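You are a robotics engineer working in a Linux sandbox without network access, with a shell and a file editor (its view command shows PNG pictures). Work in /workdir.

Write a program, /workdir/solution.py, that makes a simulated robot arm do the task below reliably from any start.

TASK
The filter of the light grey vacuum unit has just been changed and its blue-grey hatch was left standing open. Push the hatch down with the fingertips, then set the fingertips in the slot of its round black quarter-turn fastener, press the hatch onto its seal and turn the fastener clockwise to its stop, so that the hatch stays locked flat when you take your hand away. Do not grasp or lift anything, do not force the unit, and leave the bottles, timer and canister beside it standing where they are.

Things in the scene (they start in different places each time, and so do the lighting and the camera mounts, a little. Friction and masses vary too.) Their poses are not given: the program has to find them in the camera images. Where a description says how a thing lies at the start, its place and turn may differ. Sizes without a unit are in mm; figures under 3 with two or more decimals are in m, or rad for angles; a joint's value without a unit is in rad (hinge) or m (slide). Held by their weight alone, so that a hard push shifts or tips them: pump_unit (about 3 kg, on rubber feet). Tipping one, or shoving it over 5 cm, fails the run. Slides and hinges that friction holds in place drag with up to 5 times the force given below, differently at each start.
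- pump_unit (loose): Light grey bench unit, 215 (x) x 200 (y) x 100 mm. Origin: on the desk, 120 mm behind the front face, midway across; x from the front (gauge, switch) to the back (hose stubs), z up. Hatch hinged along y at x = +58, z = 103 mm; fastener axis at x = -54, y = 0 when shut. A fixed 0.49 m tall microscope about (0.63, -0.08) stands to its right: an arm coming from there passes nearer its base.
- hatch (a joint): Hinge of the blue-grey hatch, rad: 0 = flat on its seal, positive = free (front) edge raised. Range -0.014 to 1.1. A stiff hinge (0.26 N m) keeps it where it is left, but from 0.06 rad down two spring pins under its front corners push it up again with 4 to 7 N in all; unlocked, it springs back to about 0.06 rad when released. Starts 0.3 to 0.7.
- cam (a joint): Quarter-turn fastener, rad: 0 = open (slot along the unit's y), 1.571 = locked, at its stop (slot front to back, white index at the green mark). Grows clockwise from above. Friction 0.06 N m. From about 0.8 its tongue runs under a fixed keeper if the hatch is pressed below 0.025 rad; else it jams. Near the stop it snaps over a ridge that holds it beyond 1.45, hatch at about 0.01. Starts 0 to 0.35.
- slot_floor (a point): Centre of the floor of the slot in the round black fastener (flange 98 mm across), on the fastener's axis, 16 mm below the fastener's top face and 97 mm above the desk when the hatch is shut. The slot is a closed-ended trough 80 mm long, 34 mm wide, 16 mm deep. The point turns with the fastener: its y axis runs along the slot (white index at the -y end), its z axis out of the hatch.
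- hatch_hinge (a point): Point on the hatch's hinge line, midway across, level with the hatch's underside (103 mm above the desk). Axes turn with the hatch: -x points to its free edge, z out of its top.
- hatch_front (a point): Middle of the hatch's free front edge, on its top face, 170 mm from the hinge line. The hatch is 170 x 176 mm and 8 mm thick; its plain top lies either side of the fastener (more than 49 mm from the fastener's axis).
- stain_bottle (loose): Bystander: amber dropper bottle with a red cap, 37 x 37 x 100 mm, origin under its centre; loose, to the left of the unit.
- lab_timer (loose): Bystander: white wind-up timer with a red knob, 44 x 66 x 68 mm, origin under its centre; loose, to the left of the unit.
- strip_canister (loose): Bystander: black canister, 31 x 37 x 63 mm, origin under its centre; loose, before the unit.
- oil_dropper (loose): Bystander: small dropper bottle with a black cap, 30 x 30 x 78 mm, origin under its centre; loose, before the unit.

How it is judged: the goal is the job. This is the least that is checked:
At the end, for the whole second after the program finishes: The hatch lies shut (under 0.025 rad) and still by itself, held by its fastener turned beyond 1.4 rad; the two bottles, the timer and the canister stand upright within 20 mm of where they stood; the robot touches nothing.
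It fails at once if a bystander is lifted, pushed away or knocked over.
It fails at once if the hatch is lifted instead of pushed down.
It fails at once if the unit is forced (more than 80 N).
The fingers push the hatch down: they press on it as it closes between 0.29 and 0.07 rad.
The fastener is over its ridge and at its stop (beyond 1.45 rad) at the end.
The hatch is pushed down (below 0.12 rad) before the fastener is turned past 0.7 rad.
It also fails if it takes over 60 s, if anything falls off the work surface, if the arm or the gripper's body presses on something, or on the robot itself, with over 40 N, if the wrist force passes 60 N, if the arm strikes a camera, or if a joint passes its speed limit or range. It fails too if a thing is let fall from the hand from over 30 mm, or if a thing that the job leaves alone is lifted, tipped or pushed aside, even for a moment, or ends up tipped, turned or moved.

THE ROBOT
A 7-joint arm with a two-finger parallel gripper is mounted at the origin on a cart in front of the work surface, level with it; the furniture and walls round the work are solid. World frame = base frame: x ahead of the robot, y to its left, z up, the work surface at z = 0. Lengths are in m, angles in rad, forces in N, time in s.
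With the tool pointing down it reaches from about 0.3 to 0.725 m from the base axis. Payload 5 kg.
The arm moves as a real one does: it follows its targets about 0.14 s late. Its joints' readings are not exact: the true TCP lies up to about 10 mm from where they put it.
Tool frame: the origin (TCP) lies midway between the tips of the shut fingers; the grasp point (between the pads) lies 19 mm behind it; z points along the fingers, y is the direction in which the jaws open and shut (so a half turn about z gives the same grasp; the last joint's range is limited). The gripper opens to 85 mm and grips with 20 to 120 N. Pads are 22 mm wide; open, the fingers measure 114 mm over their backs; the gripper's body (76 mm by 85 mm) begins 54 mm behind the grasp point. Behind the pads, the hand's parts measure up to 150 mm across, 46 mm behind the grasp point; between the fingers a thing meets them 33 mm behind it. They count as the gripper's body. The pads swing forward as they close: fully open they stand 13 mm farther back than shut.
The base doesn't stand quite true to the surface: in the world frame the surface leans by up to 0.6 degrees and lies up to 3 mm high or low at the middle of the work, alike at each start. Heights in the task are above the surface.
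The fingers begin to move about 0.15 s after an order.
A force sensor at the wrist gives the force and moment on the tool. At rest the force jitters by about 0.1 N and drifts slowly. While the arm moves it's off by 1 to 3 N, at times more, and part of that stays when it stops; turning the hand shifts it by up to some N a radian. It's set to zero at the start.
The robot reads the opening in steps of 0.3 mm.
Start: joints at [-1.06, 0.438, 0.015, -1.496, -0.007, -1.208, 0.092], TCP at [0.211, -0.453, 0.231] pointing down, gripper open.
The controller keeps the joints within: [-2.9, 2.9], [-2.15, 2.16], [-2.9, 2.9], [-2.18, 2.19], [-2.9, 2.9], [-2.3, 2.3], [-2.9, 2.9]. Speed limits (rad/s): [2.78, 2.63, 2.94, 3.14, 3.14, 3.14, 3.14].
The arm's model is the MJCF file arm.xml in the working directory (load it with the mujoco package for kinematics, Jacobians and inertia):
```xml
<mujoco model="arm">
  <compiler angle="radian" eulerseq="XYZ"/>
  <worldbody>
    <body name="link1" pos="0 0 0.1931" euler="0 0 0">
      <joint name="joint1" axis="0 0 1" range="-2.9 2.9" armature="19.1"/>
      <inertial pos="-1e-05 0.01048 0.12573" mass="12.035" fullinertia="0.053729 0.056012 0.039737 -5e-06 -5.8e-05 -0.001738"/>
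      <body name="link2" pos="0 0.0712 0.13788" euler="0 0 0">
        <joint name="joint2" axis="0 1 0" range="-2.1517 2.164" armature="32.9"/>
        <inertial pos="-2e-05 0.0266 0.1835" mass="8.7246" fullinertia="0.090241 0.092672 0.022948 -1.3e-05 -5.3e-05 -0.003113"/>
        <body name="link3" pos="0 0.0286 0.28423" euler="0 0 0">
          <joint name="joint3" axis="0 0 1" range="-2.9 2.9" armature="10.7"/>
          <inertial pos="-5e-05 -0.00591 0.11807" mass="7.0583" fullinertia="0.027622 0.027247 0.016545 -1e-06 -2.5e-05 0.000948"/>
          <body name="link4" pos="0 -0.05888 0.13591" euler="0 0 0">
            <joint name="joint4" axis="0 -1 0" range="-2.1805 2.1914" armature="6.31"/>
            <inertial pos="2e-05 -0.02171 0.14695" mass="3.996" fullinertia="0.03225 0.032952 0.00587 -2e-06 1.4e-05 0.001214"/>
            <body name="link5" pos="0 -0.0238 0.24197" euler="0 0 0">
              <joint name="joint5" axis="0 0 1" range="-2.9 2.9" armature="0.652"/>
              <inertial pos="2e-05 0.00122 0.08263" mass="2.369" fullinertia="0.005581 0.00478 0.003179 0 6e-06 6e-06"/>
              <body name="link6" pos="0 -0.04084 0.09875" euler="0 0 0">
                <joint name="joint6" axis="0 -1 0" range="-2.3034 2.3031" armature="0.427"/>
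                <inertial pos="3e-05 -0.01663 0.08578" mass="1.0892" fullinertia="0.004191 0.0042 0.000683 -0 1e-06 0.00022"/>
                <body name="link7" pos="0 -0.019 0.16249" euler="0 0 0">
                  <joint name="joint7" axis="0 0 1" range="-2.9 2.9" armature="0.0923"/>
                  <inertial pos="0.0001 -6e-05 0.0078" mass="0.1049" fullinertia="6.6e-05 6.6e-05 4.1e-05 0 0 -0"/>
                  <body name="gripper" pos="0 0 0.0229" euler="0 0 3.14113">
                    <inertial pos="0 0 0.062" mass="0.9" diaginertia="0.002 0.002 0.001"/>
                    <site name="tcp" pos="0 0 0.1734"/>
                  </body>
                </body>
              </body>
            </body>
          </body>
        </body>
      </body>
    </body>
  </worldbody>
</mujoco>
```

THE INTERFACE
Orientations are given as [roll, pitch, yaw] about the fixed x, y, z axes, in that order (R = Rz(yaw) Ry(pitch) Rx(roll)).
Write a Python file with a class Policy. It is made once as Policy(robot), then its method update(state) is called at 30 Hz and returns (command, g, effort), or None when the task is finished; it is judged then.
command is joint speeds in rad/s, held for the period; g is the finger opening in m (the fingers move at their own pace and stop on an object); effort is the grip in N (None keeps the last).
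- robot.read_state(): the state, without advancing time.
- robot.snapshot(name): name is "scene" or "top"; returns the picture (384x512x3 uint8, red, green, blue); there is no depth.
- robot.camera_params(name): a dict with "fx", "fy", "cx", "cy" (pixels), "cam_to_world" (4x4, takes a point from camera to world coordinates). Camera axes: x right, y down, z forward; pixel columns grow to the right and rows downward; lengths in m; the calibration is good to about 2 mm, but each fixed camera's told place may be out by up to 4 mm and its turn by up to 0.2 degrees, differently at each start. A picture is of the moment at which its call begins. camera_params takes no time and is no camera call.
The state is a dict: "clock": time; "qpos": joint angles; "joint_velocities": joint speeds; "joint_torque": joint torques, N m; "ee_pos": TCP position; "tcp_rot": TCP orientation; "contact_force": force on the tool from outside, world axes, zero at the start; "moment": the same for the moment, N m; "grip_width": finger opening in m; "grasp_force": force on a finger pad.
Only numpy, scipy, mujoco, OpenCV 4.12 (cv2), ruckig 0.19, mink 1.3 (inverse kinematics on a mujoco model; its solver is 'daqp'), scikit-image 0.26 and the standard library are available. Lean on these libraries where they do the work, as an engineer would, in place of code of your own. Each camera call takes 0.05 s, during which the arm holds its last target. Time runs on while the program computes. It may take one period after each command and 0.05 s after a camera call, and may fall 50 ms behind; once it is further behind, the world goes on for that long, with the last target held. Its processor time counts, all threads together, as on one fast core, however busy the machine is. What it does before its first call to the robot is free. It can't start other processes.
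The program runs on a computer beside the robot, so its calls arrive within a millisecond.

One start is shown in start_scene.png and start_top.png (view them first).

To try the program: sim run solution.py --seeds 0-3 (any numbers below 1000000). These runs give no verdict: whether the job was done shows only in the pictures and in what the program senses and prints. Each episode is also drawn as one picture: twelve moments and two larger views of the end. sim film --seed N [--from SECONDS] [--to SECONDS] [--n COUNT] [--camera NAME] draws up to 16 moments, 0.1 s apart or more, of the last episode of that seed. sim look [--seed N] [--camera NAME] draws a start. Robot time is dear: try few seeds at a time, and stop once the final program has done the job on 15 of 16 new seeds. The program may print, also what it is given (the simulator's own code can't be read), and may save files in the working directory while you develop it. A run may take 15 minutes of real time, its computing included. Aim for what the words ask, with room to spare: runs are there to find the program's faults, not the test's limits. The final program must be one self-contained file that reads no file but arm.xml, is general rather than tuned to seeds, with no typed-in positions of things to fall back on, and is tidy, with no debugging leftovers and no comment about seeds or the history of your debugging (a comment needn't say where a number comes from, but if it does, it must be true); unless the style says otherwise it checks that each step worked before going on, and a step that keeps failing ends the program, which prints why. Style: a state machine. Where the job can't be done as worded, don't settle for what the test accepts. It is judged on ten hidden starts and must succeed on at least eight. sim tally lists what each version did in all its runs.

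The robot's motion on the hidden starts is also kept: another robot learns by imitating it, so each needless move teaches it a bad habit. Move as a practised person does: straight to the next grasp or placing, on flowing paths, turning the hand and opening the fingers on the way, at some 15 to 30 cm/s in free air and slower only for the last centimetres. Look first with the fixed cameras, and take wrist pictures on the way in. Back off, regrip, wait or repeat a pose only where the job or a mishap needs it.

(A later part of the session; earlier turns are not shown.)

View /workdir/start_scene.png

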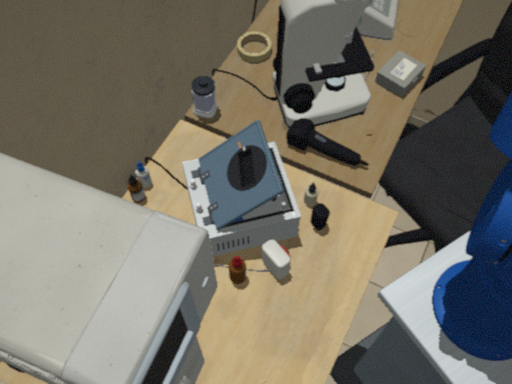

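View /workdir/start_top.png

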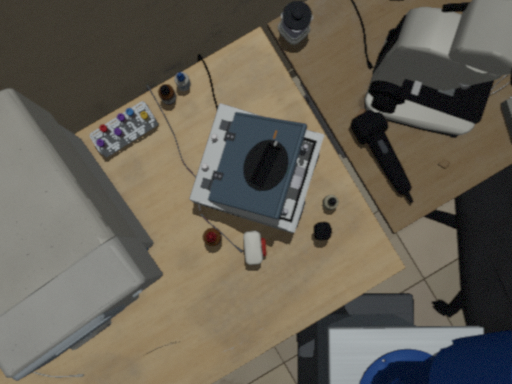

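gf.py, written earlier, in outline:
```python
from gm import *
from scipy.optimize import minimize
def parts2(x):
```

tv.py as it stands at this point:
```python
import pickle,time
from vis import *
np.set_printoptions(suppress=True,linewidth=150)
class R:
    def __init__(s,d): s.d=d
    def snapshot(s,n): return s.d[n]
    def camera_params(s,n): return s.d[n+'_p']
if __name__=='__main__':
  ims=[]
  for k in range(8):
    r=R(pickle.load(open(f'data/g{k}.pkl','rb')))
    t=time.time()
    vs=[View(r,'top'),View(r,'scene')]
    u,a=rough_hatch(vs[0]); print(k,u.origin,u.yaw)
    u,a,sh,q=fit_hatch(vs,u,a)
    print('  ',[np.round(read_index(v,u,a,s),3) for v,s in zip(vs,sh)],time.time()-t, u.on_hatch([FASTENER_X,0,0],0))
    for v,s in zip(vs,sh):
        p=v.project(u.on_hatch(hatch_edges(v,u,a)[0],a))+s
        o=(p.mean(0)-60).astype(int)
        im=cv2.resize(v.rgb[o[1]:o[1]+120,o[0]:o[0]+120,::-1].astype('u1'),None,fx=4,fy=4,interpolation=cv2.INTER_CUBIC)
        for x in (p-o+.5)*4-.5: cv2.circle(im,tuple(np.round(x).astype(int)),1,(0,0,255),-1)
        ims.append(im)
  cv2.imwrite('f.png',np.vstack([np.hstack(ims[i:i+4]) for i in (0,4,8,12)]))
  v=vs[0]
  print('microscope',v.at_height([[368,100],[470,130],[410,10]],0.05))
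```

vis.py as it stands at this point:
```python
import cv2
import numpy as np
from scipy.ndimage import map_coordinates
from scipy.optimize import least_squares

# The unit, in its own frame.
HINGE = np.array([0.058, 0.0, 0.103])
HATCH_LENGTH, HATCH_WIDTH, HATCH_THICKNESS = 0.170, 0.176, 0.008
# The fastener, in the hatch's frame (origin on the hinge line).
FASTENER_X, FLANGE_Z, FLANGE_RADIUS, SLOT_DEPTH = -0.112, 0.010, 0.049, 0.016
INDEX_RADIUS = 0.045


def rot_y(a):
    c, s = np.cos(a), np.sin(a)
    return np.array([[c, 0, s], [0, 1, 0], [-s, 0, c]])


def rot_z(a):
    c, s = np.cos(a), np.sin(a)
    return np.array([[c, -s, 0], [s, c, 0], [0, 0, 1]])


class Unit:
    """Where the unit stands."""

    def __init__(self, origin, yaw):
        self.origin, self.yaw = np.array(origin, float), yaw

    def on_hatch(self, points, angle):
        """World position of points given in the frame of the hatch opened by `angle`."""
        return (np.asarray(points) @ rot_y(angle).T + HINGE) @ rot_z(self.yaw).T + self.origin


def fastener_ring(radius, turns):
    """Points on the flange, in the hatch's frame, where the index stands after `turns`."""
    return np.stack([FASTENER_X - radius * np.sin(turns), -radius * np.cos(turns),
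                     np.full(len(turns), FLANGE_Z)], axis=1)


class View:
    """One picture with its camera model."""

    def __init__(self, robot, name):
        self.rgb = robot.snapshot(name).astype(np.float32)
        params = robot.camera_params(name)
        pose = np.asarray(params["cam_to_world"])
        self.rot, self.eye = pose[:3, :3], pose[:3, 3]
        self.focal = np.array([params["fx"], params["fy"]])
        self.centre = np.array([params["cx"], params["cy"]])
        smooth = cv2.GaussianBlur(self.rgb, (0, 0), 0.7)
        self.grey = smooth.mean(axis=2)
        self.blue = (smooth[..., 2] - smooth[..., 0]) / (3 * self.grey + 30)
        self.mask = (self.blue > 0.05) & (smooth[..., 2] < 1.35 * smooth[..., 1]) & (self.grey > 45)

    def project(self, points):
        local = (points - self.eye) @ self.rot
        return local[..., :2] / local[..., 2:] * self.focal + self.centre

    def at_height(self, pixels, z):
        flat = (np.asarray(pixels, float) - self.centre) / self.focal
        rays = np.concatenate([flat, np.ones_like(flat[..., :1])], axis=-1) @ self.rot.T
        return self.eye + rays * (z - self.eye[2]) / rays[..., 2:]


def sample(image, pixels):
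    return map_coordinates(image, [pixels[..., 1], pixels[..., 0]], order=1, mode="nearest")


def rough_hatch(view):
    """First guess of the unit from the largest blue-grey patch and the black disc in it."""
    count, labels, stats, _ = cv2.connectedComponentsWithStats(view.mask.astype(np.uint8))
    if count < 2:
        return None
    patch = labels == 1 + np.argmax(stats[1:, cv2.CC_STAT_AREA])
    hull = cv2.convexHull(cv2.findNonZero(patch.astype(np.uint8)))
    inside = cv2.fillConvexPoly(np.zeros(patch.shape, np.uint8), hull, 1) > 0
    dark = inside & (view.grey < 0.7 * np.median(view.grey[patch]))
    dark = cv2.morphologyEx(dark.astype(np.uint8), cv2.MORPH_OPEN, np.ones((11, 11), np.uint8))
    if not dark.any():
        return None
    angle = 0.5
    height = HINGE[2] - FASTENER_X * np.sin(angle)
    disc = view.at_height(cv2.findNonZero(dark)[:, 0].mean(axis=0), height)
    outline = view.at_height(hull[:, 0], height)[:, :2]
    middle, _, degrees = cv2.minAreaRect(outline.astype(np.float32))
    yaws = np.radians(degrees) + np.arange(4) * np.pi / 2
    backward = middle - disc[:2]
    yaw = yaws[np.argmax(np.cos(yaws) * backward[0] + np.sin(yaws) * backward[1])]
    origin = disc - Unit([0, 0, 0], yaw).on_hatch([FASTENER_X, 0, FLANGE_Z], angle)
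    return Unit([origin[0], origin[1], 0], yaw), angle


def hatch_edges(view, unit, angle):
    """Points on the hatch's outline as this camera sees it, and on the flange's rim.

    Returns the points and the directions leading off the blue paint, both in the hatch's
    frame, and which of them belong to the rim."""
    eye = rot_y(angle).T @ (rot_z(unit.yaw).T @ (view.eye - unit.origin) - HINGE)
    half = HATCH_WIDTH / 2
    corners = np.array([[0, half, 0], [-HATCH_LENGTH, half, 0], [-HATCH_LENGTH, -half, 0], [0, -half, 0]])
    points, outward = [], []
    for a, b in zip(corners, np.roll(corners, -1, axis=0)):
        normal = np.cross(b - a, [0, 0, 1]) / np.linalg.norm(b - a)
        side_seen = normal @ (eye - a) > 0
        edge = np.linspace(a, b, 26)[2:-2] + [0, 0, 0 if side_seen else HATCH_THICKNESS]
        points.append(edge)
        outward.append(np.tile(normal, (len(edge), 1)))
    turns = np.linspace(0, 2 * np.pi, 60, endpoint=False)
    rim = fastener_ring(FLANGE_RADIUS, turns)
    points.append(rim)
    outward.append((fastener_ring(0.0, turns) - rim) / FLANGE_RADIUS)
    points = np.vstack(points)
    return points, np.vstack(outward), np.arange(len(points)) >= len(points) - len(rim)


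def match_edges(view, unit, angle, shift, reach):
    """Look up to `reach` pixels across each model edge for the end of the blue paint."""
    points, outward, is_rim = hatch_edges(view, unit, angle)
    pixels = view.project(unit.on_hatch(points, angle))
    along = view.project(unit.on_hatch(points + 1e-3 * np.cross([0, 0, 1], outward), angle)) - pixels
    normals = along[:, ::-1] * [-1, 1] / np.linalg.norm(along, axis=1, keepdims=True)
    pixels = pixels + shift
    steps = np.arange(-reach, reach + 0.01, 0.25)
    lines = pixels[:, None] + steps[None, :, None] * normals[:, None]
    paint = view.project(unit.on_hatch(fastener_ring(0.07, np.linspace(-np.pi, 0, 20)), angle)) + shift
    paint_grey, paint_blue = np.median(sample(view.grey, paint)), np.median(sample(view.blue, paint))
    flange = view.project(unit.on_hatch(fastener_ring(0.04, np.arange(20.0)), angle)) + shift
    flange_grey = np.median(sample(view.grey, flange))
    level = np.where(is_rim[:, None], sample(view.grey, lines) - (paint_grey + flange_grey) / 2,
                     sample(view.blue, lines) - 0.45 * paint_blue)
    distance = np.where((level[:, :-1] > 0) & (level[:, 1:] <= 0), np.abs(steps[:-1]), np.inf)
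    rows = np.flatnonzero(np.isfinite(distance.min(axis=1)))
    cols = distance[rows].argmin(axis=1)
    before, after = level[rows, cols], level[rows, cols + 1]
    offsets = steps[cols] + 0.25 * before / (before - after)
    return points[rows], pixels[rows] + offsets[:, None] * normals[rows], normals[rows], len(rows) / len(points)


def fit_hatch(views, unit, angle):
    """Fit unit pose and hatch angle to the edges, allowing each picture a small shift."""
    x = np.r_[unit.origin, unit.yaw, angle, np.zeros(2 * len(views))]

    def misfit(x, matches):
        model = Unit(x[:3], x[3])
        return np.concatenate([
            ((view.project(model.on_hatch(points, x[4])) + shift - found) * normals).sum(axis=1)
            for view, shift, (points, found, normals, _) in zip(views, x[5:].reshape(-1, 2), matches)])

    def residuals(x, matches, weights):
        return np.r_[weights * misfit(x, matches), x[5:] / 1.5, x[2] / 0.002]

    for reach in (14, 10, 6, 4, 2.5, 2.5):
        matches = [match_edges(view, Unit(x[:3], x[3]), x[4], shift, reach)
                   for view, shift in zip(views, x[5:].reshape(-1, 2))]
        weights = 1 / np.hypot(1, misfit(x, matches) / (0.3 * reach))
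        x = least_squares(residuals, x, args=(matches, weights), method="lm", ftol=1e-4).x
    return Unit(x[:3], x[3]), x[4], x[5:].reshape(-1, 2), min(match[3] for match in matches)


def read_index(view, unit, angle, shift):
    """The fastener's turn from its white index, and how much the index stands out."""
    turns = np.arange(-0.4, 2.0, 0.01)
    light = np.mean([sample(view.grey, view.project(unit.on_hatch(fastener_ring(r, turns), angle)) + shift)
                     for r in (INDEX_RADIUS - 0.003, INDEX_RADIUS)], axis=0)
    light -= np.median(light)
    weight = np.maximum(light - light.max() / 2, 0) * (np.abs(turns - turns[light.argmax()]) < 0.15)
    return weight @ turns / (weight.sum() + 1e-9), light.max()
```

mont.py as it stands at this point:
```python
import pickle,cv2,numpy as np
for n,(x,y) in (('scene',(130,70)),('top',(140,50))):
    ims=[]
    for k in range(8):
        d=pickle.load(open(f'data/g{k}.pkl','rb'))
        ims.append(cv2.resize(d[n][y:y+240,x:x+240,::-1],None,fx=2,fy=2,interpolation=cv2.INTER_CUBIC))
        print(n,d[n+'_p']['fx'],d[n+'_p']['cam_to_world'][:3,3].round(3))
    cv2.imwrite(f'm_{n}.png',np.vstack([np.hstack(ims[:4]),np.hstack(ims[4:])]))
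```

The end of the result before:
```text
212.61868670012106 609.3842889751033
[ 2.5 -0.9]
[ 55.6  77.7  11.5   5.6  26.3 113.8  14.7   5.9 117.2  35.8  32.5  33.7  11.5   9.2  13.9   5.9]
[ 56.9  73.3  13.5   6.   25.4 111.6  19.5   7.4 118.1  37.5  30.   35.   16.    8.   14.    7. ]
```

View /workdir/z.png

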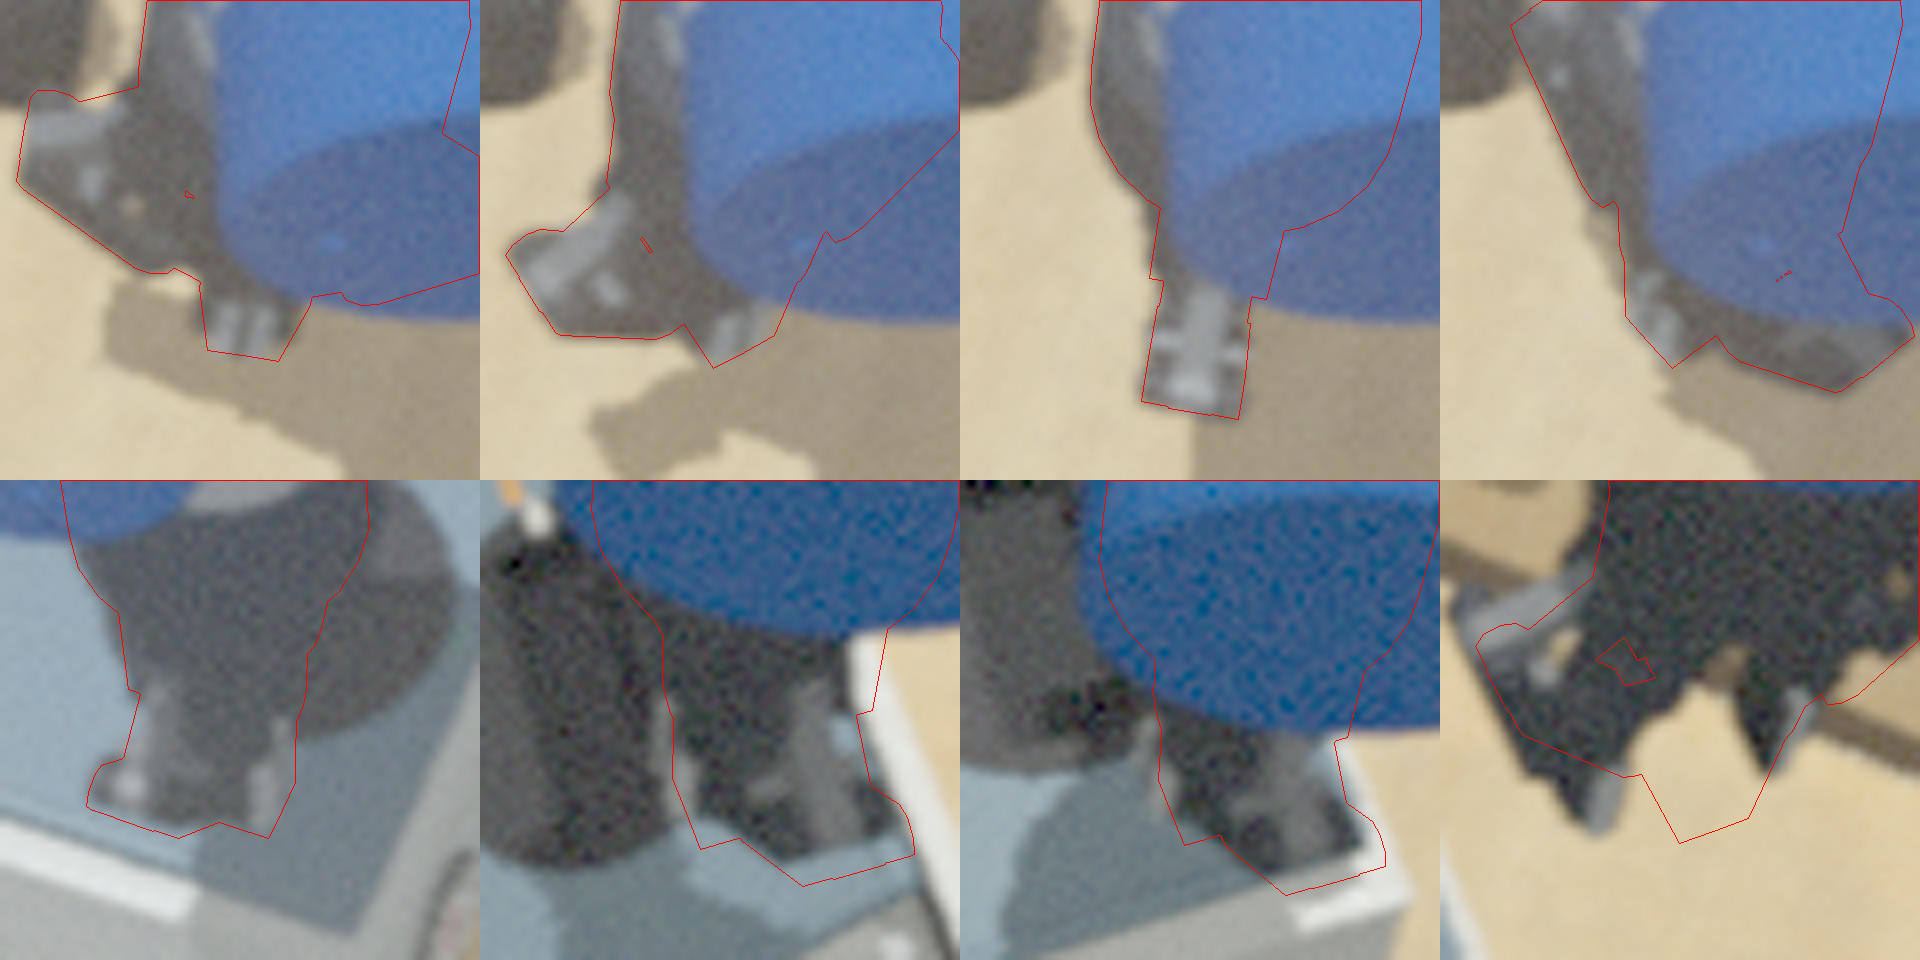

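```bash
cd /workdir; cat > t2.py <<'E'
from gf import *
np.set_printoptions(precision=4)
pics=pickle.load(open('data/e1.pkl','rb'))[1]
vs=[View(R(pics[0]),n) for n in ('top','scene')]
u,a,sh,q=fit_hatch(vs,*rough_hatch(vs[0]));print(u.origin,u.yaw,a,sh,q)
vs2=[View(R(pics[4]),n) for n in ('top','scene')]
u2,a2,sh2,q=fit_hatch(vs2[1:],u,0.01);print(u2.origin,u2.yaw,a2,sh2,q, read_index(vs2[1],u2,a2,sh2[0]))
ims=[]
for k in (0,1):
  for vv,ang in ((vs,a),(vs2,0.01)):
    v=vv[k]
    p=v.project(u.on_hatch(hatch_edges(v,u,ang)[0],ang))+sh[k]
    o=(v.project(u.origin+[0,0,.1])-70).astype(int)
    im=cv2.resize(v.rgb[o[1]:o[1]+140,o[0]:o[0]+140,::-1].astype('u1'),None,fx=6,fy=6,interpolation=cv2.INTER_CUBIC)
    for x in (p-o+.5)*6-.5: cv2.circle(im,tuple(np.round(x).astype(int)),1,(0,0,255),-1)
    ims.append(im)
cv2.imwrite('z.png',np.vstack([np.hstack(ims[:2]),np.hstack(ims[2:])]))
E
python t2.py
```

View /workdir/z.png

```text
[ 0.3721  0.3581 -0.0006] 1.3024072056102085 0.6523382064678291 [[-0.4557  0.9638]
 [ 0.0798  0.1833]] 0.9662162162162162
[ 0.3754  0.3621 -0.0004] 1.324884295814349 -0.043214830414994354 [[-0.1523 -0.4156]] 0.8851351351351351 (np.float64(1.3710087795794041), np.float32(104.49593))
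```

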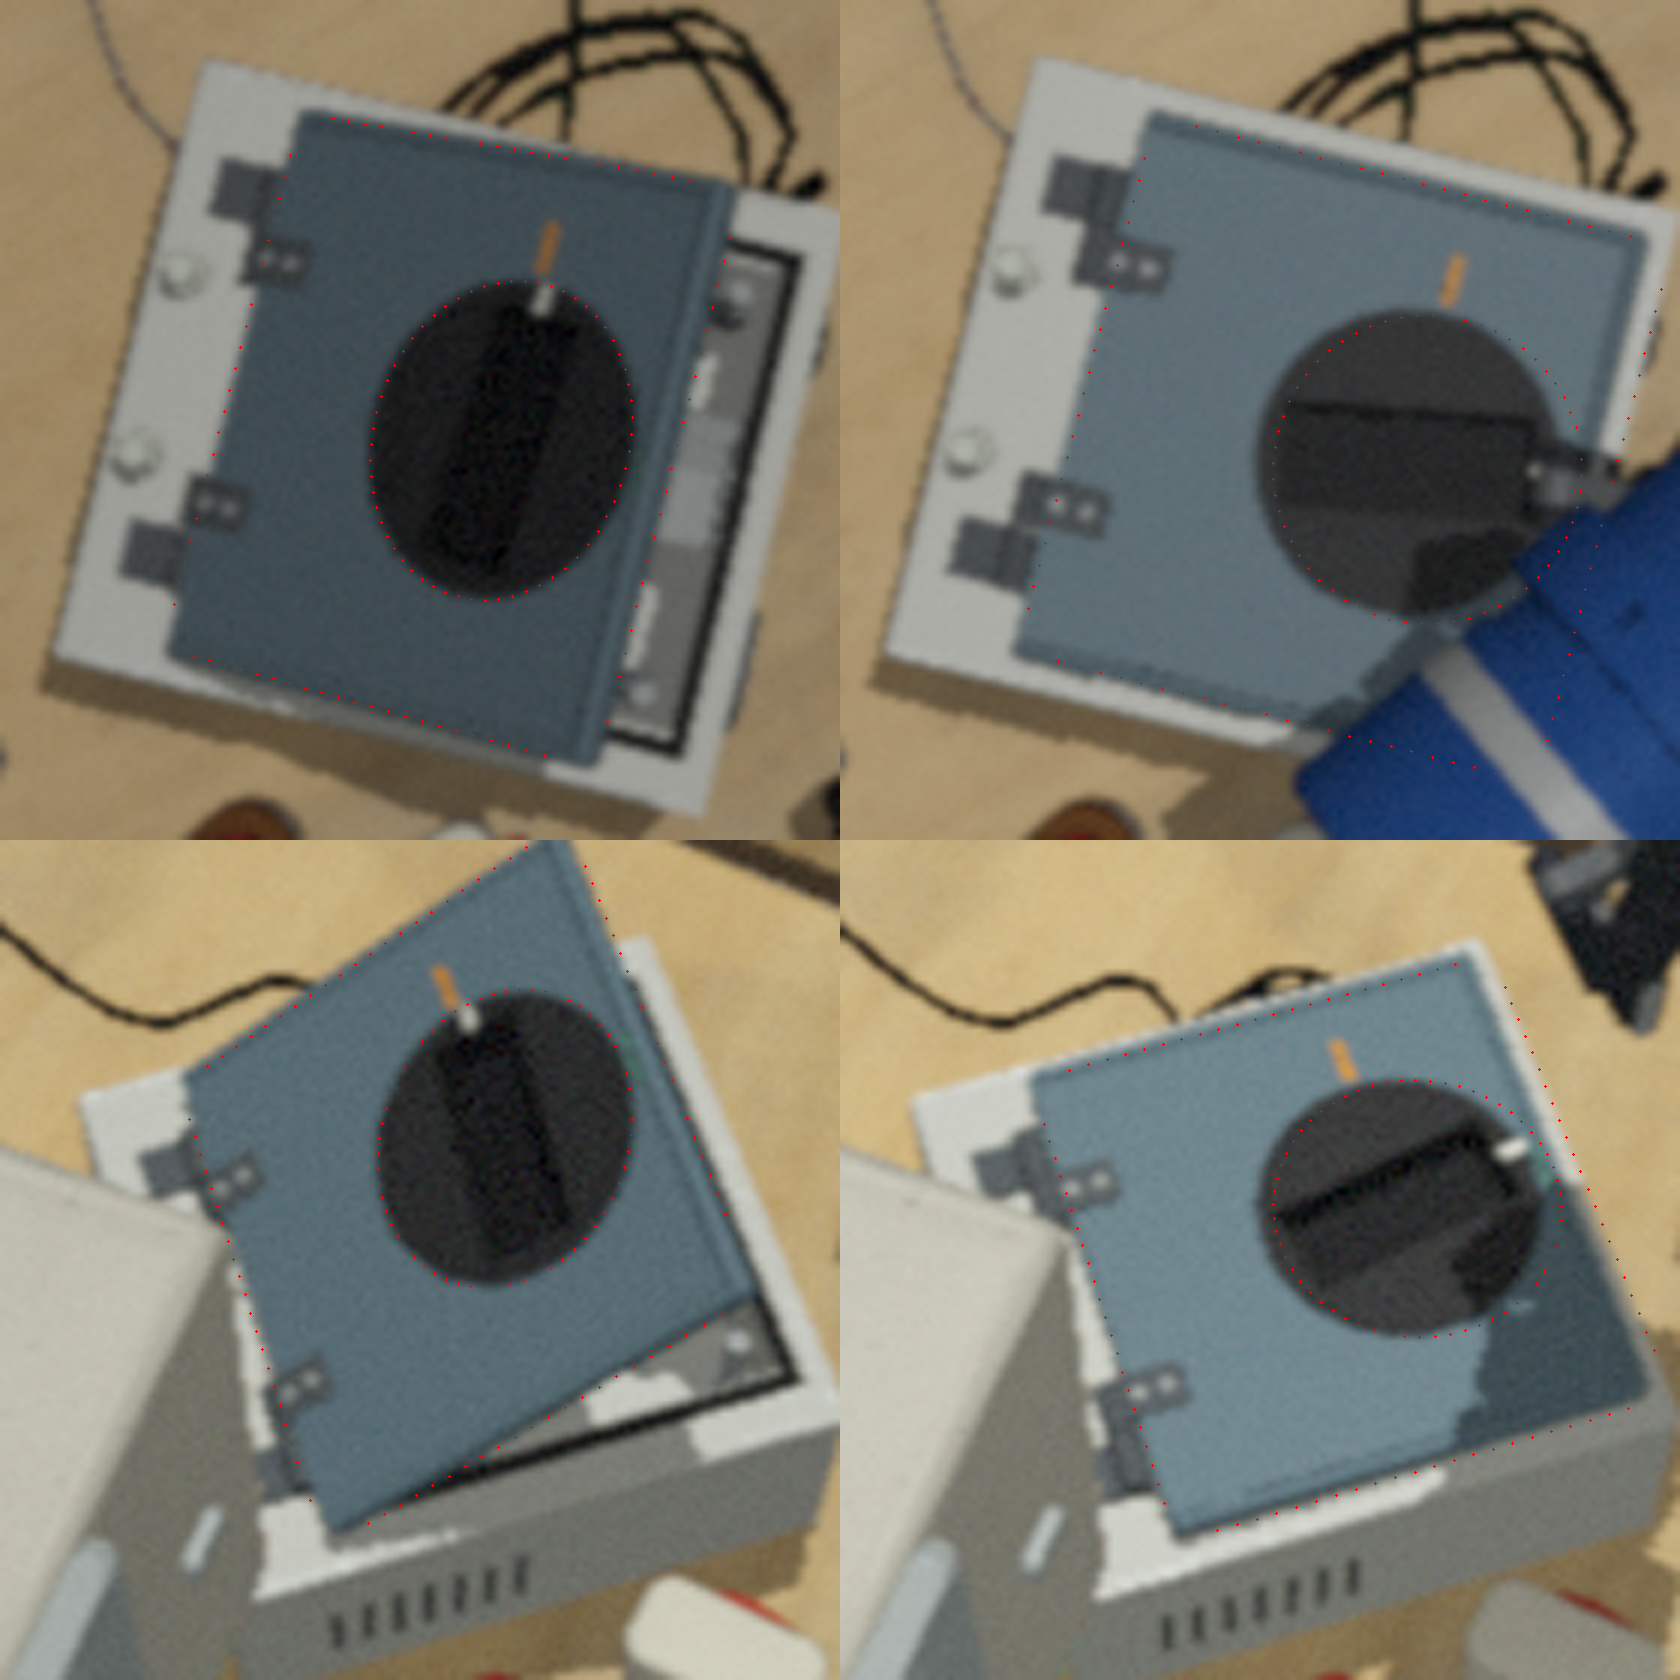

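```bash
cd /workdir; cat > solution.py <<'E'
"""Push the vacuum unit's hatch down and lock its quarter-turn fastener.

States: look -> push -> sight -> seat -> turn -> leave -> check.

The fixed cameras give the unit's pose, the hatch's angle and the slot's direction. The joint
readings are too coarse for the slot, so the push also locates the hand: its height from the
moment the spring pins begin to resist, its place from its outline in the scene camera.
"""
import cv2
import mink
import mujoco
import numpy as np
from scipy.interpolate import PchipInterpolator
from scipy.ndimage import map_coordinates
from scipy.optimize import least_squares
from scipy.spatial.transform import Rotation

DT = 1 / 30
JOINT_SPEED_LIMITS = np.array([2.78, 2.63, 2.94, 3.14, 3.14, 3.14, 3.14])
UP = np.array([0.0, 0.0, 1.0, 0.0])           # hand poses are (x, y, z, yaw)
CLOCKWISE = np.array([0.0, 0.0, 0.0, -1.0])

# The hinge in the unit's frame; the rest in the hatch's frame, whose origin is on the hinge.
HINGE = np.array([0.058, 0.0, 0.103])
HATCH_LENGTH, HATCH_WIDTH, HATCH_THICKNESS = 0.170, 0.176, 0.008
FASTENER_X, FLANGE_Z, FLANGE_RADIUS, SLOT_DEPTH = -0.112, 0.010, 0.049, 0.016
INDEX_RADIUS = 0.045
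PUSH_POINT = np.array([-0.147, 0.063, HATCH_THICKNESS])
PINS_ANGLE, LOCKED_ANGLE, LOWEST_ANGLE = 0.06, 0.01, -0.014

PAD_HALF_WIDTH = 0.011
SLOT_OPENING = 0.036          # finger opening for turning the fastener
TIP_SETBACK = 0.001           # how far the tips stand behind the TCP at that opening
GRIP_EFFORT = 60.0
PASSING_RADIUS = 0.36         # the hand swings past the microscope this far from the base axis
SEARCH_STEPS = (0.008, -0.016)  # moves across the slot after landing on the flange

PINS_STEP = 2.5               # N, rise in force that marks the spring pins
TOUCH_FORCE = 5.0             # N
FIRM_FORCE = 24.0             # N, more than hinge and pins together resist with
STOP_TORQUE = 0.55            # N m, more than the fastener's friction
SIDE_FORCE = 4.0              # N, beyond this the turning hand gives way sideways ...
SIDE_YIELD = 0.0006           # ... at this many m/s for each N
LOCKED_TURN = 1.49            # rad
MAX_TRIES = 3


# ---------------------------------------------------------------- geometry

def rot_y(angle):
    return Rotation.from_rotvec([0, angle, 0]).as_matrix()


def rot_z(angle):
    return Rotation.from_rotvec([0, 0, angle]).as_matrix()


class Unit:
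    """Where the unit stands."""

    def __init__(self, origin, yaw):
        self.origin, self.yaw, self.rot = np.array(origin, float), yaw, rot_z(yaw)

    def on_hatch(self, points, angle):
        """World position of points given in the frame of the hatch opened by `angle`."""
        return (np.asarray(points) @ rot_y(angle).T + HINGE) @ self.rot.T + self.origin


def fastener_ring(radius, turns):
    """Points about the fastener's axis, in the hatch's frame, where the index points after `turns`."""
    return np.stack([FASTENER_X - radius * np.sin(turns), -radius * np.cos(turns),
                     np.full(len(turns), FLANGE_Z)], axis=1)


def hand_parts():
    """The shut gripper as convex sets of points in the tool frame."""
    circle = np.array([[np.cos(a), np.sin(a)] for a in np.linspace(0, 2 * np.pi, 24, endpoint=False)])

    def link(corners, half_width, radius=0.0):
        profile = np.vstack([corner + radius * circle[::3] for corner in np.array(corners)])
        return np.vstack([np.c_[np.full(len(profile), x), profile] for x in (-half_width, half_width)])

    finger = [link([(31, -108), (57, -89)], 5, 6),                    # driver
              link([(57, -89), (26, -51)], 13, 6),                    # coupler
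              link([(13, -102), (7, -45)], 17, 6),                    # inner link
              link([(26, -51), (7, -45), (7, -33)], 7, 6),            # follower
              link([(0, -38), (0, 0), (9, 0), (14, -38)], 11)]        # pad
    body = [np.vstack([np.c_[37.5 * circle, np.full(len(circle), z)] for z in (-173, -133)]),
            link([(-35, -163), (35, -163), (-35, -97), (35, -97)], 13)]
    return [part / 1000 for part in finger + [part * [1, -1, 1] for part in finger] + body]


# ---------------------------------------------------------------- vision

class View:
    """One picture with its camera model; `shift` (pixels) makes up for the calibration error."""

    def __init__(self, robot, name, shift=(0.0, 0.0)):
        rgb = cv2.GaussianBlur(robot.snapshot(name).astype(np.float32), (0, 0), 0.7)
        params = robot.camera_params(name)
        pose = np.asarray(params["cam_to_world"])
        self.rot, self.eye = pose[:3, :3], pose[:3, 3]
        self.focal = np.array([params["fx"], params["fy"]])
        self.centre = np.array([params["cx"], params["cy"]])
        self.shift = np.array(shift)
        red, green, blue = cv2.split(rgb)
        self.grey = (red + green + blue) / 3
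        self.blueness = (blue - red) / (3 * self.grey + 30)
        self.is_arm = (blue > 1.35 * green) & (blue > red + 25)

    def project(self, points):
        local = (points - self.eye) @ self.rot
        return local[..., :2] / local[..., 2:] * self.focal + self.centre + self.shift

    def at_height(self, pixels, z):
        flat = (pixels - self.centre - self.shift) / self.focal
        rays = np.concatenate([flat, np.ones_like(flat[..., :1])], axis=-1) @ self.rot.T
        return self.eye + rays * (z - self.eye[2]) / rays[..., 2:]


def sample(image, pixels):
    return map_coordinates(image, [pixels[..., 1], pixels[..., 0]], order=1, mode="nearest")


def guess_hatch(view):
    """Rough (unit, hatch angle) from the largest blue-grey patch and the black disc in it, or None."""
    paint = (view.blueness > 0.05) & (view.grey > 40) & ~view.is_arm
    count, labels, stats, _ = cv2.connectedComponentsWithStats(paint.astype(np.uint8))
    if count < 2:
        return None
    patch = labels == 1 + np.argmax(stats[1:, cv2.CC_STAT_AREA])
    hull = cv2.convexHull(cv2.findNonZero(patch.astype(np.uint8)))
    inside = cv2.fillConvexPoly(np.zeros(patch.shape, np.uint8), hull, 1) > 0
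    dark = inside & (view.grey < 0.7 * np.median(view.grey[patch]))
    dark = cv2.morphologyEx(dark.astype(np.uint8), cv2.MORPH_OPEN, np.ones((11, 11), np.uint8))
    if not dark.any():
        return None
    angle = 0.5
    height = HINGE[2] - FASTENER_X * np.sin(angle)
    disc = view.at_height(cv2.findNonZero(dark)[:, 0].mean(axis=0), height)
    middle, _, degrees = cv2.minAreaRect(view.at_height(hull[:, 0], height)[:, :2].astype(np.float32))
    yaws = np.radians(degrees) + np.arange(4) * np.pi / 2
    to_hinge = middle - disc[:2]
    yaw = yaws[np.argmax(np.cos(yaws) * to_hinge[0] + np.sin(yaws) * to_hinge[1])]
    yaw = np.arctan2(np.sin(yaw), np.cos(yaw))
    origin = disc - Unit([0, 0, 0], yaw).on_hatch([FASTENER_X, 0, FLANGE_Z], angle)
    return Unit([origin[0], origin[1], 0], yaw), angle


def hatch_edges(view, unit, angle):
    """Points on the hatch's outline as this camera sees it and on the flange's rim.

    Returns the points and the directions that lead off the blue paint, both in the hatch's
    frame, and which of the points belong to the rim."""
    eye = ((view.eye - unit.origin) @ unit.rot - HINGE) @ rot_y(angle)
    half = HATCH_WIDTH / 2
    corners = np.array([[0, half, 0], [-HATCH_LENGTH, half, 0], [-HATCH_LENGTH, -half, 0], [0, -half, 0]])
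    points, outward = [], []
    for a, b in zip(corners[:-1], corners[1:]):
        normal = np.cross(b - a, [0, 0, 1]) / np.linalg.norm(b - a)
        side_seen = normal @ (eye - a) > 0
        points.append(np.linspace(a, b, 30)[2:-2] + [0, 0, 0 if side_seen else HATCH_THICKNESS])
        outward.append(np.tile(normal, (len(points[-1]), 1)))
    turns = np.linspace(0, 2 * np.pi, 60, endpoint=False)
    rim = fastener_ring(FLANGE_RADIUS, turns)
    points = np.vstack(points + [rim])
    outward = np.vstack(outward + [(fastener_ring(0.0, turns) - rim) / FLANGE_RADIUS])
    return points, outward, np.arange(len(points)) >= len(points) - len(rim)


class EdgeMatch:
    """Where the blue paint ends in a view, within `reach` pixels of each model edge point."""

    def __init__(self, view, unit, angle, reach):
        def seen(points):
            return view.project(unit.on_hatch(points, angle))

        points, outward, is_rim = hatch_edges(view, unit, angle)
        pixels = seen(points)
        along = seen(points + 1e-3 * np.cross([0, 0, 1], outward)) - pixels
        normals = along[:, ::-1] * [-1, 1] / np.linalg.norm(along, axis=1, keepdims=True)
        steps = np.arange(-reach, reach + 0.01, 0.25)
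        lines = pixels[:, None] + steps[None, :, None] * normals[:, None]
        paint = seen(fastener_ring(0.07, np.linspace(-np.pi, 0, 20)))
        flange = seen(fastener_ring(0.04, np.linspace(-np.pi, np.pi, 20)))
        rim_grey = (np.median(sample(view.grey, paint)) + np.median(sample(view.grey, flange))) / 2
        edge_blueness = 0.45 * np.median(sample(view.blueness, paint))
        level = np.where(is_rim[:, None], sample(view.grey, lines) - rim_grey,
                         sample(view.blueness, lines) - edge_blueness)
        distance = np.where((level[:, :-1] > 0) & (level[:, 1:] <= 0), np.abs(steps[:-1]), np.inf)
        rows = np.flatnonzero(np.isfinite(distance.min(axis=1)))
        cols = distance[rows].argmin(axis=1)
        before, after = level[rows, cols], level[rows, cols + 1]
        offsets = steps[cols] + 0.25 * before / (before - after)
        self.view, self.share = view, len(rows) / len(points)
        self.points, self.normals = points[rows], normals[rows]
        self.found = pixels[rows] + offsets[:, None] * self.normals
        self.weights = 1 / np.hypot(1, offsets / (0.3 * reach))

    def misfit(self, unit, angle, shift):
        pixels = self.view.project(unit.on_hatch(self.points, angle)) - self.view.shift + shift
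        return self.weights * ((pixels - self.found) * self.normals).sum(axis=1)


def fit_hatch(views, unit, angle):
    """Fit the unit's pose, the hatch's angle and each view's shift to the hatch's edges.

    Returns the unit, the angle and the share of the edges found in the worse view."""
    def residuals(x, matches):
        model, shifts = Unit(x[:3], x[3]), x[5:].reshape(-1, 2)
        errors = [match.misfit(model, x[4], shift) for match, shift in zip(matches, shifts)]
        return np.concatenate(errors + [x[5:] / 1.5, [x[2] / 0.002]])

    x = np.r_[unit.origin, unit.yaw, angle, np.zeros(2 * len(views))]
    for reach in (14, 10, 6, 4, 2.5, 2.5):
        matches = [EdgeMatch(view, Unit(x[:3], x[3]), x[4], reach) for view in views]
        x = least_squares(residuals, x, args=(matches,), method="lm", ftol=1e-4).x
        for view, shift in zip(views, x[5:].reshape(-1, 2)):
            view.shift = shift
    return Unit(x[:3], x[3]), x[4], min(match.share for match in matches)


def follow_hatch(view, unit, angle):
    """Correct the view's shift for any small move the unit has made."""
    for reach in (5, 3, 2):
        match = EdgeMatch(view, unit, angle, reach)
        if match.share > 0.3:
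            view.shift = least_squares(lambda shift: match.misfit(unit, angle, shift), view.shift).x


def read_index(view, unit, angle):
    """The fastener's turn as its white index shows it, or None if the index can't be seen."""
    turns = np.arange(-0.4, 2.0, 0.01)
    light = np.mean([sample(view.grey, view.project(unit.on_hatch(fastener_ring(radius, turns), angle)))
                     for radius in (INDEX_RADIUS - 0.003, INDEX_RADIUS - 0.001)], axis=0)
    light -= np.median(light)
    if light.max() < 25:
        return None
    weights = np.maximum(light - light.max() / 2, 0) * (np.abs(turns - turns[light.argmax()]) < 0.15)
    return weights @ turns / weights.sum()


def find_hand(view, tcp, rpy, unit, angle):
    """Where the shut hand, thought to be at `tcp` on the hatch, stands at that height.

    Slides the hand's outline over the picture to where dark meets light along it. Returns the
    position and the quality of the match."""
    half, reach, zoom = 44, 9, 4
    corner = np.round(view.project(tcp)).astype(int) - [half, half + 12]
    size = 2 * half * zoom

    def draw(shapes):
        canvas = np.zeros((size, size), np.uint8)
        for points in shapes:
            pixels = (view.project(points) - corner + 0.5) * zoom - 0.5
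            cv2.fillConvexPoly(canvas, cv2.convexHull(np.round(pixels).astype(np.int32)), 1)
        return canvas.astype(np.float32)

    def cut(image):
        window = cv2.getRectSubPix(image.astype(np.float32), (2 * half, 2 * half), tuple(corner + half - 0.5))
        return cv2.resize(window, (size, size), interpolation=cv2.INTER_CUBIC)

    def gradient(image):
        return np.dstack(np.gradient(image)) * zoom

    flange = draw([unit.on_hatch(fastener_ring(FLANGE_RADIUS, np.linspace(0, 2 * np.pi, 40)), angle)])
    hidden = cv2.dilate(np.maximum(flange, cut(view.is_arm)), np.ones((3 * zoom + 1,) * 2)) > 0.5
    edges = gradient(np.log(np.maximum(cut(view.grey), 0) + 30))
    edges *= ~hidden[..., None] / np.hypot(0.12, np.linalg.norm(edges, axis=2, keepdims=True))
    rot = Rotation.from_euler("xyz", rpy).as_matrix()
    shape = cv2.GaussianBlur(draw([part @ rot.T + tcp for part in hand_parts()]), (0, 0), 0.5 * zoom)
    margin = reach * zoom
    outline = -gradient(shape)[margin:-margin, margin:-margin]
    scores = cv2.matchTemplate(edges.astype(np.float32), outline.astype(np.float32), cv2.TM_CCORR)
    _, best, _, (col, row) = cv2.minMaxLoc(scores)
    visible = ~hidden[row:row + len(outline), col:col + len(outline)]
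    quality = best / (1e-6 + np.linalg.norm(outline, axis=2)[visible].sum())
    return view.at_height(view.project(tcp) + (np.array([col, row]) - margin) / zoom, tcp[2]), quality


# ---------------------------------------------------------------- motion

class Arm:
    """Turns poses of the downward-pointing hand into joint speeds."""

    def __init__(self):
        model = mujoco.MjModel.from_xml_path("arm.xml")
        self.target = mink.Configuration(model)
        self.hand = mink.FrameTask("tcp", "site", position_cost=1.0, orientation_cost=0.5)
        self.elbow = mink.PostureTask(model, cost=[0, 0, 0.005, 0, 0, 0, 0])
        self.limits = [mink.ConfigurationLimit(model)]
        self.pose = None

    def start(self, state):
        self.target.update(np.array(state["qpos"]))
        self.elbow.set_target_from_configuration(self.target)
        self.pose = np.r_[state["ee_pos"], state["tcp_rot"][2]]

    def speeds_to(self, pose):
        self.pose = np.array(pose)
        before = self.target.q
        self.hand.set_target(mink.SE3.from_rotation_and_translation(
            mink.SO3.from_rpy_radians(np.pi, 0.0, pose[3]), self.pose[:3]))
        for _ in range(2):
            step = mink.solve_ik(self.target, [self.hand, self.elbow], DT, "daqp", 1e-6, limits=self.limits)
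            self.target.integrate_inplace(step, DT)
        speeds = (self.target.q - before) / DT
        speeds /= max(1.0, np.max(np.abs(speeds) / (0.7 * JOINT_SPEED_LIMITS)))
        self.target.update(before + speeds * DT)
        return speeds


def glide(start, legs, acceleration=0.6):
    """Hand poses, one a period, from rest to rest on a smooth curve; `legs` are (pose, top speed)."""
    poses = np.array([start] + [pose for pose, _ in legs])
    knots = np.r_[0, np.cumsum(np.linalg.norm(np.diff(poses[:, :3], axis=0), axis=1) + 1e-6)]
    curve = PchipInterpolator(knots, poses)
    u = np.interp(np.linspace(0, len(legs), 40 * len(legs) + 1), np.arange(len(knots)), knots)
    steps = np.linalg.norm(np.diff(curve(u)[:, :3], axis=0), axis=1) + 1e-9
    v = np.r_[0, np.repeat([speed for _, speed in legs], 40)[:-1], 0]
    for i, step in enumerate(steps):
        v[i + 1] = min(v[i + 1], np.sqrt(v[i] ** 2 + 2 * acceleration * step))
    for i, step in reversed(list(enumerate(steps))):
        v[i] = min(v[i], np.sqrt(v[i + 1] ** 2 + 2 * acceleration * step))
    times = np.r_[0, np.cumsum(2 * steps / (v[:-1] + v[1:]))]
    return curve(np.interp(np.arange(DT, times[-1] + DT, DT), times, u))


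# ---------------------------------------------------------------- the job

class Policy:
    """Each state is a generator that yields one hand pose a period and returns the next state."""

    def __init__(self, robot):
        self.robot = robot
        self.arm = Arm()
        self.state = None
        self.opening = 0.0
        self.failures = {}
        self.unit = self.hatch_angle = self.fastener_turn = self.scene_shift = None
        self.height_error = 0.0       # height by the joint readings minus height by the cameras
        self.slot = None              # x, y, z by the joint readings of the tips pressing the hatch flat
        self.free_force = self.free_torque = None   # the sensor's readings with nothing touched
        self.steps = self.run()

    def update(self, state):
        self.state = state
        pose = next(self.steps, None)
        if pose is None:
            return None
        return self.arm.speeds_to(pose), self.opening, GRIP_EFFORT

    def run(self):
        self.arm.start(self.state)
        step = self.look
        while step is not None:
            step = yield from step()

    def retry(self, step, reason):
        """The state to go on with after a failure: `step`, unless that failure keeps coming."""
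        self.failures[reason] = self.failures.get(reason, 0) + 1
        if self.failures[reason] < MAX_TRIES:
            print(f"Trying again: {reason}.")
            return step
        print(f"Giving up: {reason}.")
        return self.give_up

    def zero_sensor(self, readings):
        self.free_force = np.median([state["contact_force"] for state in readings], axis=0)
        self.free_torque = np.median([state["moment"][2] for state in readings])

    @property
    def force(self):
        return self.state["contact_force"] - self.free_force

    @property
    def height(self):
        return self.state["ee_pos"][2]

    @property
    def hand_turn(self):
        """The fastener's turn that the hand's yaw stands for, without the play in the slot."""
        return self.unit.yaw - self.state["tcp_rot"][2]

    def push_pose(self, angle):
        """The upright hand with the front edge of its tips on the hatch opened by `angle`."""
        tips = self.unit.on_hatch(PUSH_POINT, angle) + PAD_HALF_WIDTH * self.unit.rot[:, 0]
        return np.r_[tips, self.unit.yaw]

    def look(self):
        """Find the unit, the hatch's angle and the slot's direction with both cameras."""
        views = [View(self.robot, "top"), View(self.robot, "scene")]
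        guess = guess_hatch(views[0])
        if guess is not None:
            unit, angle, share = fit_hatch(views, *guess)
            turns = [turn for view in views if (turn := read_index(view, unit, angle)) is not None]
            if share > 0.7 and turns:
                self.unit, self.hatch_angle, self.fastener_turn = unit, angle, np.mean(turns)
                self.scene_shift = views[1].shift
                return self.push
        yield self.arm.pose
        return self.retry(self.look, "the hatch and its fastener were not found in the pictures")

    def push(self):
        """Swing over the hatch's raised edge and follow the hatch down until the pins resist."""
        start = self.arm.pose
        edge = self.unit.on_hatch([-HATCH_LENGTH, PUSH_POINT[1], HATCH_THICKNESS], self.hatch_angle)
        over_edge = np.r_[edge, self.unit.yaw] + 0.045 * UP
        legs = [(over_edge, 0.3), (self.push_pose(self.hatch_angle + 0.12), 0.18)]
        if np.linalg.norm(over_edge[:2] - start[:2]) > 0.3:
            bearing = (np.arctan2(start[1], start[0]) + np.arctan2(edge[1], edge[0])) / 2
            passing = [PASSING_RADIUS * np.cos(bearing), PASSING_RADIUS * np.sin(bearing),
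                       max(start[2], over_edge[2]), (start[3] + self.unit.yaw) / 2]
            legs.insert(0, (passing, 0.3))
        legs += [(self.push_pose(angle), 0.09) for angle in np.linspace(self.hatch_angle + 0.12, 0.2, 4)[1:]]
        legs += [(self.push_pose(angle), 0.03) for angle in (0.06, -0.08)]

        readings, forces = [], []
        for pose in glide(start, legs):
            if self.height > self.push_pose(self.hatch_angle + 0.15)[2] or not readings:
                readings = readings[-4:] + [self.state]
                self.zero_sensor(readings)
            forces.append(self.force[2])
            if self.height < self.push_pose(0.165)[2]:
                if min(forces[-2:]) > max(forces[-7:-3]) + PINS_STEP:
                    self.height_error = self.height + 0.0018 - self.push_pose(PINS_ANGLE)[2]
                    return self.sight
                if self.force[2] > FIRM_FORCE:
                    self.height_error = self.height - self.push_pose(LOWEST_ANGLE)[2]
                    return self.sight
            if np.linalg.norm(self.force) > FIRM_FORCE:
                break
            yield pose
        yield from glide(self.arm.pose, [(self.arm.pose + 0.03 * UP, 0.15)])
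        return self.retry(self.push, "the hatch was not felt to reach its spring pins")

    def sight(self):
        """See where the hand really stands on the hatch, and from that where to aim for the slot."""
        state = self.robot.read_state()
        view = View(self.robot, "scene", self.scene_shift)
        tcp = state["ee_pos"] - [0, 0, self.height_error]
        seen, quality = find_hand(view, tcp, state["tcp_rot"], self.unit, PINS_ANGLE / 2)
        if quality < 0.2:
            print("The hand's outline is unclear: aiming by the joint readings.")
            seen = tcp
        floor = self.unit.on_hatch([FASTENER_X, 0, FLANGE_Z - SLOT_DEPTH], 0.0)
        self.slot = floor + state["ee_pos"] - seen - [0, 0, TIP_SETBACK]
        yield self.arm.pose
        return self.seat

    def seat(self):
        """Hop over the flange, opening the fingers, and go down in the slot to its floor."""
        start = self.arm.pose
        floor = np.r_[self.slot, self.unit.yaw - self.fastener_turn]
        over_slot = floor + (SLOT_DEPTH + 0.015) * UP
        legs = [(over_slot, 0.1), (floor, 0.03)]
        if start[2] < over_slot[2]:
            lifted = np.r_[start[:2], over_slot[2] - 0.003, start[3]]
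            legs = [(lifted, 0.15), ((lifted + over_slot) / 2 + 0.012 * UP, 0.15)] + legs

        readings, rim = [], floor[2] + SLOT_DEPTH
        for pose in glide(start, legs):
            if self.height > rim + 0.011:
                self.opening = SLOT_OPENING
                readings = readings[-4:] + [self.state]
                self.zero_sensor(readings)
            elif readings and self.height > rim - 0.005 and self.force[2] > TOUCH_FORCE:
                return self.search
            elif readings and self.force[2] > FIRM_FORCE:
                break
            yield pose
        return self.press

    def search(self):
        """The tips came down on the flange: rise, and aim a little to one side."""
        reason = "the fingertips landed on the flange"
        misses = self.failures.get(reason, 0)
        yield np.r_[self.arm.pose[:2], self.height, self.arm.pose[3]]
        if misses < len(SEARCH_STEPS):
            self.slot = self.slot + SEARCH_STEPS[misses] * rot_z(self.arm.pose[3])[:, 0]
        return self.retry(self.seat, reason)

    def press(self):
        """Press the hatch onto its seal, making up for what the arm gives under the load."""
        for _ in range(20):
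            if self.height < self.slot[2] + 0.0005 or self.force[2] > FIRM_FORCE:
                break
            goal = self.slot[2] - 0.0005
            yield np.r_[self.arm.pose[:2], max(goal, self.arm.pose[2] - 0.01 * DT), self.arm.pose[3]]
        if self.force[2] > TOUCH_FORCE:
            return self.turn
        self.slot[2] -= 0.003
        return self.retry(self.press, "the hatch does not press back on the fingertips")

    def turn(self):
        """Turn clockwise until the fastener stops, giving way sideways so as not to drag the unit."""
        speed, stopped = 0.0, False
        while not stopped and self.hand_turn < 2.0:
            pose = self.arm.pose
            to_go = max(1.55 - (self.unit.yaw - pose[3]), 0.0)
            speed = min(speed + 5.0 * DT, 1.1, np.sqrt(0.3 ** 2 + 2 * 2.5 * to_go))
            side = self.force[:2]
            give = SIDE_YIELD * side * (1 - SIDE_FORCE / max(np.linalg.norm(side), SIDE_FORCE))
            yield pose + (speed * CLOCKWISE + np.r_[give, 0, 0]) * DT
            stopped = self.state["moment"][2] - self.free_torque > STOP_TORQUE
        jammed = self.hand_turn < LOCKED_TURN
        yield np.r_[self.arm.pose[:3], self.state["tcp_rot"][2]]
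        if not jammed:
            return self.leave
        for _ in range(8):
            yield self.arm.pose - 0.4 * DT * CLOCKWISE
        self.slot[2] -= 0.0015
        return self.retry(self.press, "the fastener jams before its stop")

    def leave(self):
        """Lift straight out of the slot, far enough for the scene camera to see the index."""
        start = self.arm.pose
        yield from glide(start, [(start + 0.025 * UP, 0.12), (start + 0.13 * UP, 0.25)])
        return self.check

    def check(self):
        """The index must stand at the stop, which the tongue reaches only under its keeper."""
        view = View(self.robot, "scene", self.scene_shift)
        follow_hatch(view, self.unit, LOCKED_ANGLE)
        turn = read_index(view, self.unit, LOCKED_ANGLE)
        if turn is None:
            yield self.arm.pose
            return self.retry(self.check, "the fastener's index can't be seen")
        if turn < LOCKED_TURN:
            self.fastener_turn = turn
            return self.retry(self.seat, "the fastener is short of its stop")
        print(f"Locked: the index stands at {turn:.2f} rad.")
        return None

    def give_up(self):
        """Take the hand off the unit and end."""
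        if self.unit is not None:
            yield from glide(self.arm.pose, [(self.arm.pose + 0.06 * UP, 0.12)])
        return None
E
cat > wrap.txt <<'E'

import pickle,glob,time
_P=Policy; _fh=find_hand
def find_hand(view,tcp,rpy,unit,angle):
    t=time.process_time();r=_fh(view,tcp,rpy,unit,angle);print('hand',((r[0]-tcp)*1000).round(1),'q %.2f'%r[1],'t %.3f'%(time.process_time()-t));REC['hand']=(tcp,rpy,unit.origin,unit.yaw,angle,view.shift,r);return r
REC={'log':[],'pics':[]}
class Rob:
    def __init__(s,r): s.r=r
    def read_state(s): return s.r.read_state()
    def camera_params(s,n): return s.r.camera_params(n)
    def snapshot(s,n):
        im=s.r.snapshot(n); REC['pics'].append({n:im,n+'_p':s.r.camera_params(n)}); return im
class Policy(_P):
    def __init__(s,r): super().__init__(Rob(r)); s.tag=''
    def run(s):
        s.arm.start(s.state); step=s.look; tl=[]
        while step is not None:
            s.tag=step.__name__; tl.append('%s %.1f'%(s.tag,s.state['clock']))
            if s.tag=='turn': print('turn start: z-slot %.1f Fz %.1f'%((s.height-s.slot[2])*1000,s.force[2]))
            if s.tag=='leave': print('hand_turn %.2f'%s.hand_turn,'yielded',((s.arm.pose[:2]-s.slot[:2])*1000).round(1))
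            if PROBE and s.tag=='turn': yield from s.probe(); break
            step=yield from step()
        print(' '.join(tl)); print('unit',s.unit.origin.round(3),'yaw %.2f hatch %.2f cam %.2f dz %.1f'%(s.unit.yaw,s.hatch_angle,s.fastener_turn,s.height_error*1000))
    def probe(s):
        s.tag='probe';p=s.arm.pose
        while s.force[2]<26: p=p-UP*.004*DT; yield p
        print('hard stop at z-slot %.1f'%((s.height-s.slot[2])*1000))
        for p in glide(p,[(p+.012*UP,.05)]): yield p
        for i in range(10): yield p
        s.opening=.036
        for ax,L in ((0,.015),(1,.025)):
            d=rot_z(p[3])[:,ax];hit=[]
            for sg in (1,-1):
                f0=s.state['contact_force'];n=0
                while -(s.state['contact_force']-f0)@d*sg<5 or n<8 :
                    p=p+np.r_[d,0]*sg*.012*DT;n+=1
                    if n<25 and sg<0: f0=s.state['contact_force'] if n==24 else s.state['contact_force']
                    yield p
                hit.append((s.state['ee_pos']-s.slot)@d*1000)
            print('axis',ax,'walls',np.round(hit,1),'centre %.1f'%np.mean(hit))
            c=np.r_[s.slot[:2]+d[:2]*np.mean(hit)/1000,p[2:]]
            for p in glide(p,[(c,.04)]): yield p
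            for i in range(10): yield p
    def update(s,st):
        r=super().update(st)
        REC['log'].append((s.tag,st,s.arm.pose.copy(),None if s.free_force is None else s.free_force.copy()))
        if r is None:
            L=[l for l in REC['log'] if l[0] in('turn','leave')]
            if L: print('side max %.1f  Fz %.1f..%.1f  Mz max %.2f'%(max(np.linalg.norm((l[1]['contact_force']-l[3])[:2]) for l in L),min((l[1]['contact_force']-l[3])[2] for l in L),max((l[1]['contact_force']-l[3])[2] for l in L),max(l[1]['moment'][2] for l in L)))
            import os
            for k in range(len(glob.glob("data/r*")),999):
                try: os.close(os.open(f'data/r{k}.pkl',os.O_CREAT|os.O_EXCL|os.O_WRONLY)); break
                except FileExistsError: pass
            pickle.dump(REC,open(f'data/r{k}.pkl','wb'));print(f'data/r{k}.pkl')
        return r
E
cat > mk.sh <<'E'
(cat solution.py; echo "PROBE=0"; cat wrap.txt) > dev.py
(cat solution.py; echo "PROBE=1"; cat wrap.txt) > probe.py
E
sh mk.sh
cat > t3.py <<'E'
import pickle,time,numpy as np
from solution import *
from tv import R
for k in range(8):
    r=R(pickle.load(open(f'data/g{k}.pkl','rb')));t=time.time()
    vs=[View(r,'top'),View(r,'scene')]
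    u,a,q=fit_hatch(vs,*guess_hatch(vs[0]));print(u.origin.round(4),round(u.yaw,3),round(a,3),round(q,2),[round(read_index(v,u,a),3) for v in vs],time.time()-t)
for f,i,dz in (('e0',1,-.0067),('e1',2,-.0048)):
    pics=pickle.load(open(f'data/{f}.pkl','rb'))[1]
    vs=[View(R(pics[0]),n) for n in ('top','scene')];u,a,q=fit_hatch(vs,*guess_hatch(vs[0]))
    st=pics[i]['st'];tcp=st['ee_pos']-[0,0,dz];t=time.time()
    p,q=find_hand(View(R(pics[i]),'scene',vs[1].shift),tcp,st['tcp_rot'],u,.03);print((p-tcp)*1000,q,time.time()-t)
# appliance corner
r=R(pics[0]);vs=[View(r,'top'),View(r,'scene')]
E
python t3.py
```

```text
[0.5476 0.291  0.0011] 0.565 0.323 0.99 [np.float64(0.031), np.float64(0.036)] 0.06255292892456055
[ 0.3734  0.3594 -0.0007] 1.305 0.631 0.99 [np.float64(0.087), np.float64(0.096)] 0.054114341735839844
[0.5488 0.3265 0.0008] 0.686 0.458 0.93 [np.float64(0.163), np.float64(0.165)] 0.05171799659729004
[0.3948 0.3521 0.0012] 1.354 0.317 0.99 [np.float64(0.328), np.float64(0.356)] 0.0531160831451416
[0.5194 0.3088 0.    ] 0.777 0.603 0.93 [np.float64(0.318), np.float64(0.313)] 0.05014610290527344
[0.4454 0.3    0.0001] 1.12 0.548 0.95 [np.float64(0.094), np.float64(0.082)] 0.03997659683227539
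[0.5545 0.2917 0.0016] 0.574 0.568 0.93 [np.float64(0.039), np.float64(0.051)] 0.04162406921386719
[0.3846 0.3501 0.0005] 0.969 0.401 0.99 [np.float64(0.043), np.float64(0.057)] 0.05413031578063965
[ 4.67221458 -2.00432123  0.        ] 0.43876642 0.02441573143005371
[8.03076811 3.44614237 0.        ] 0.63630563 0.021795988082885742
```

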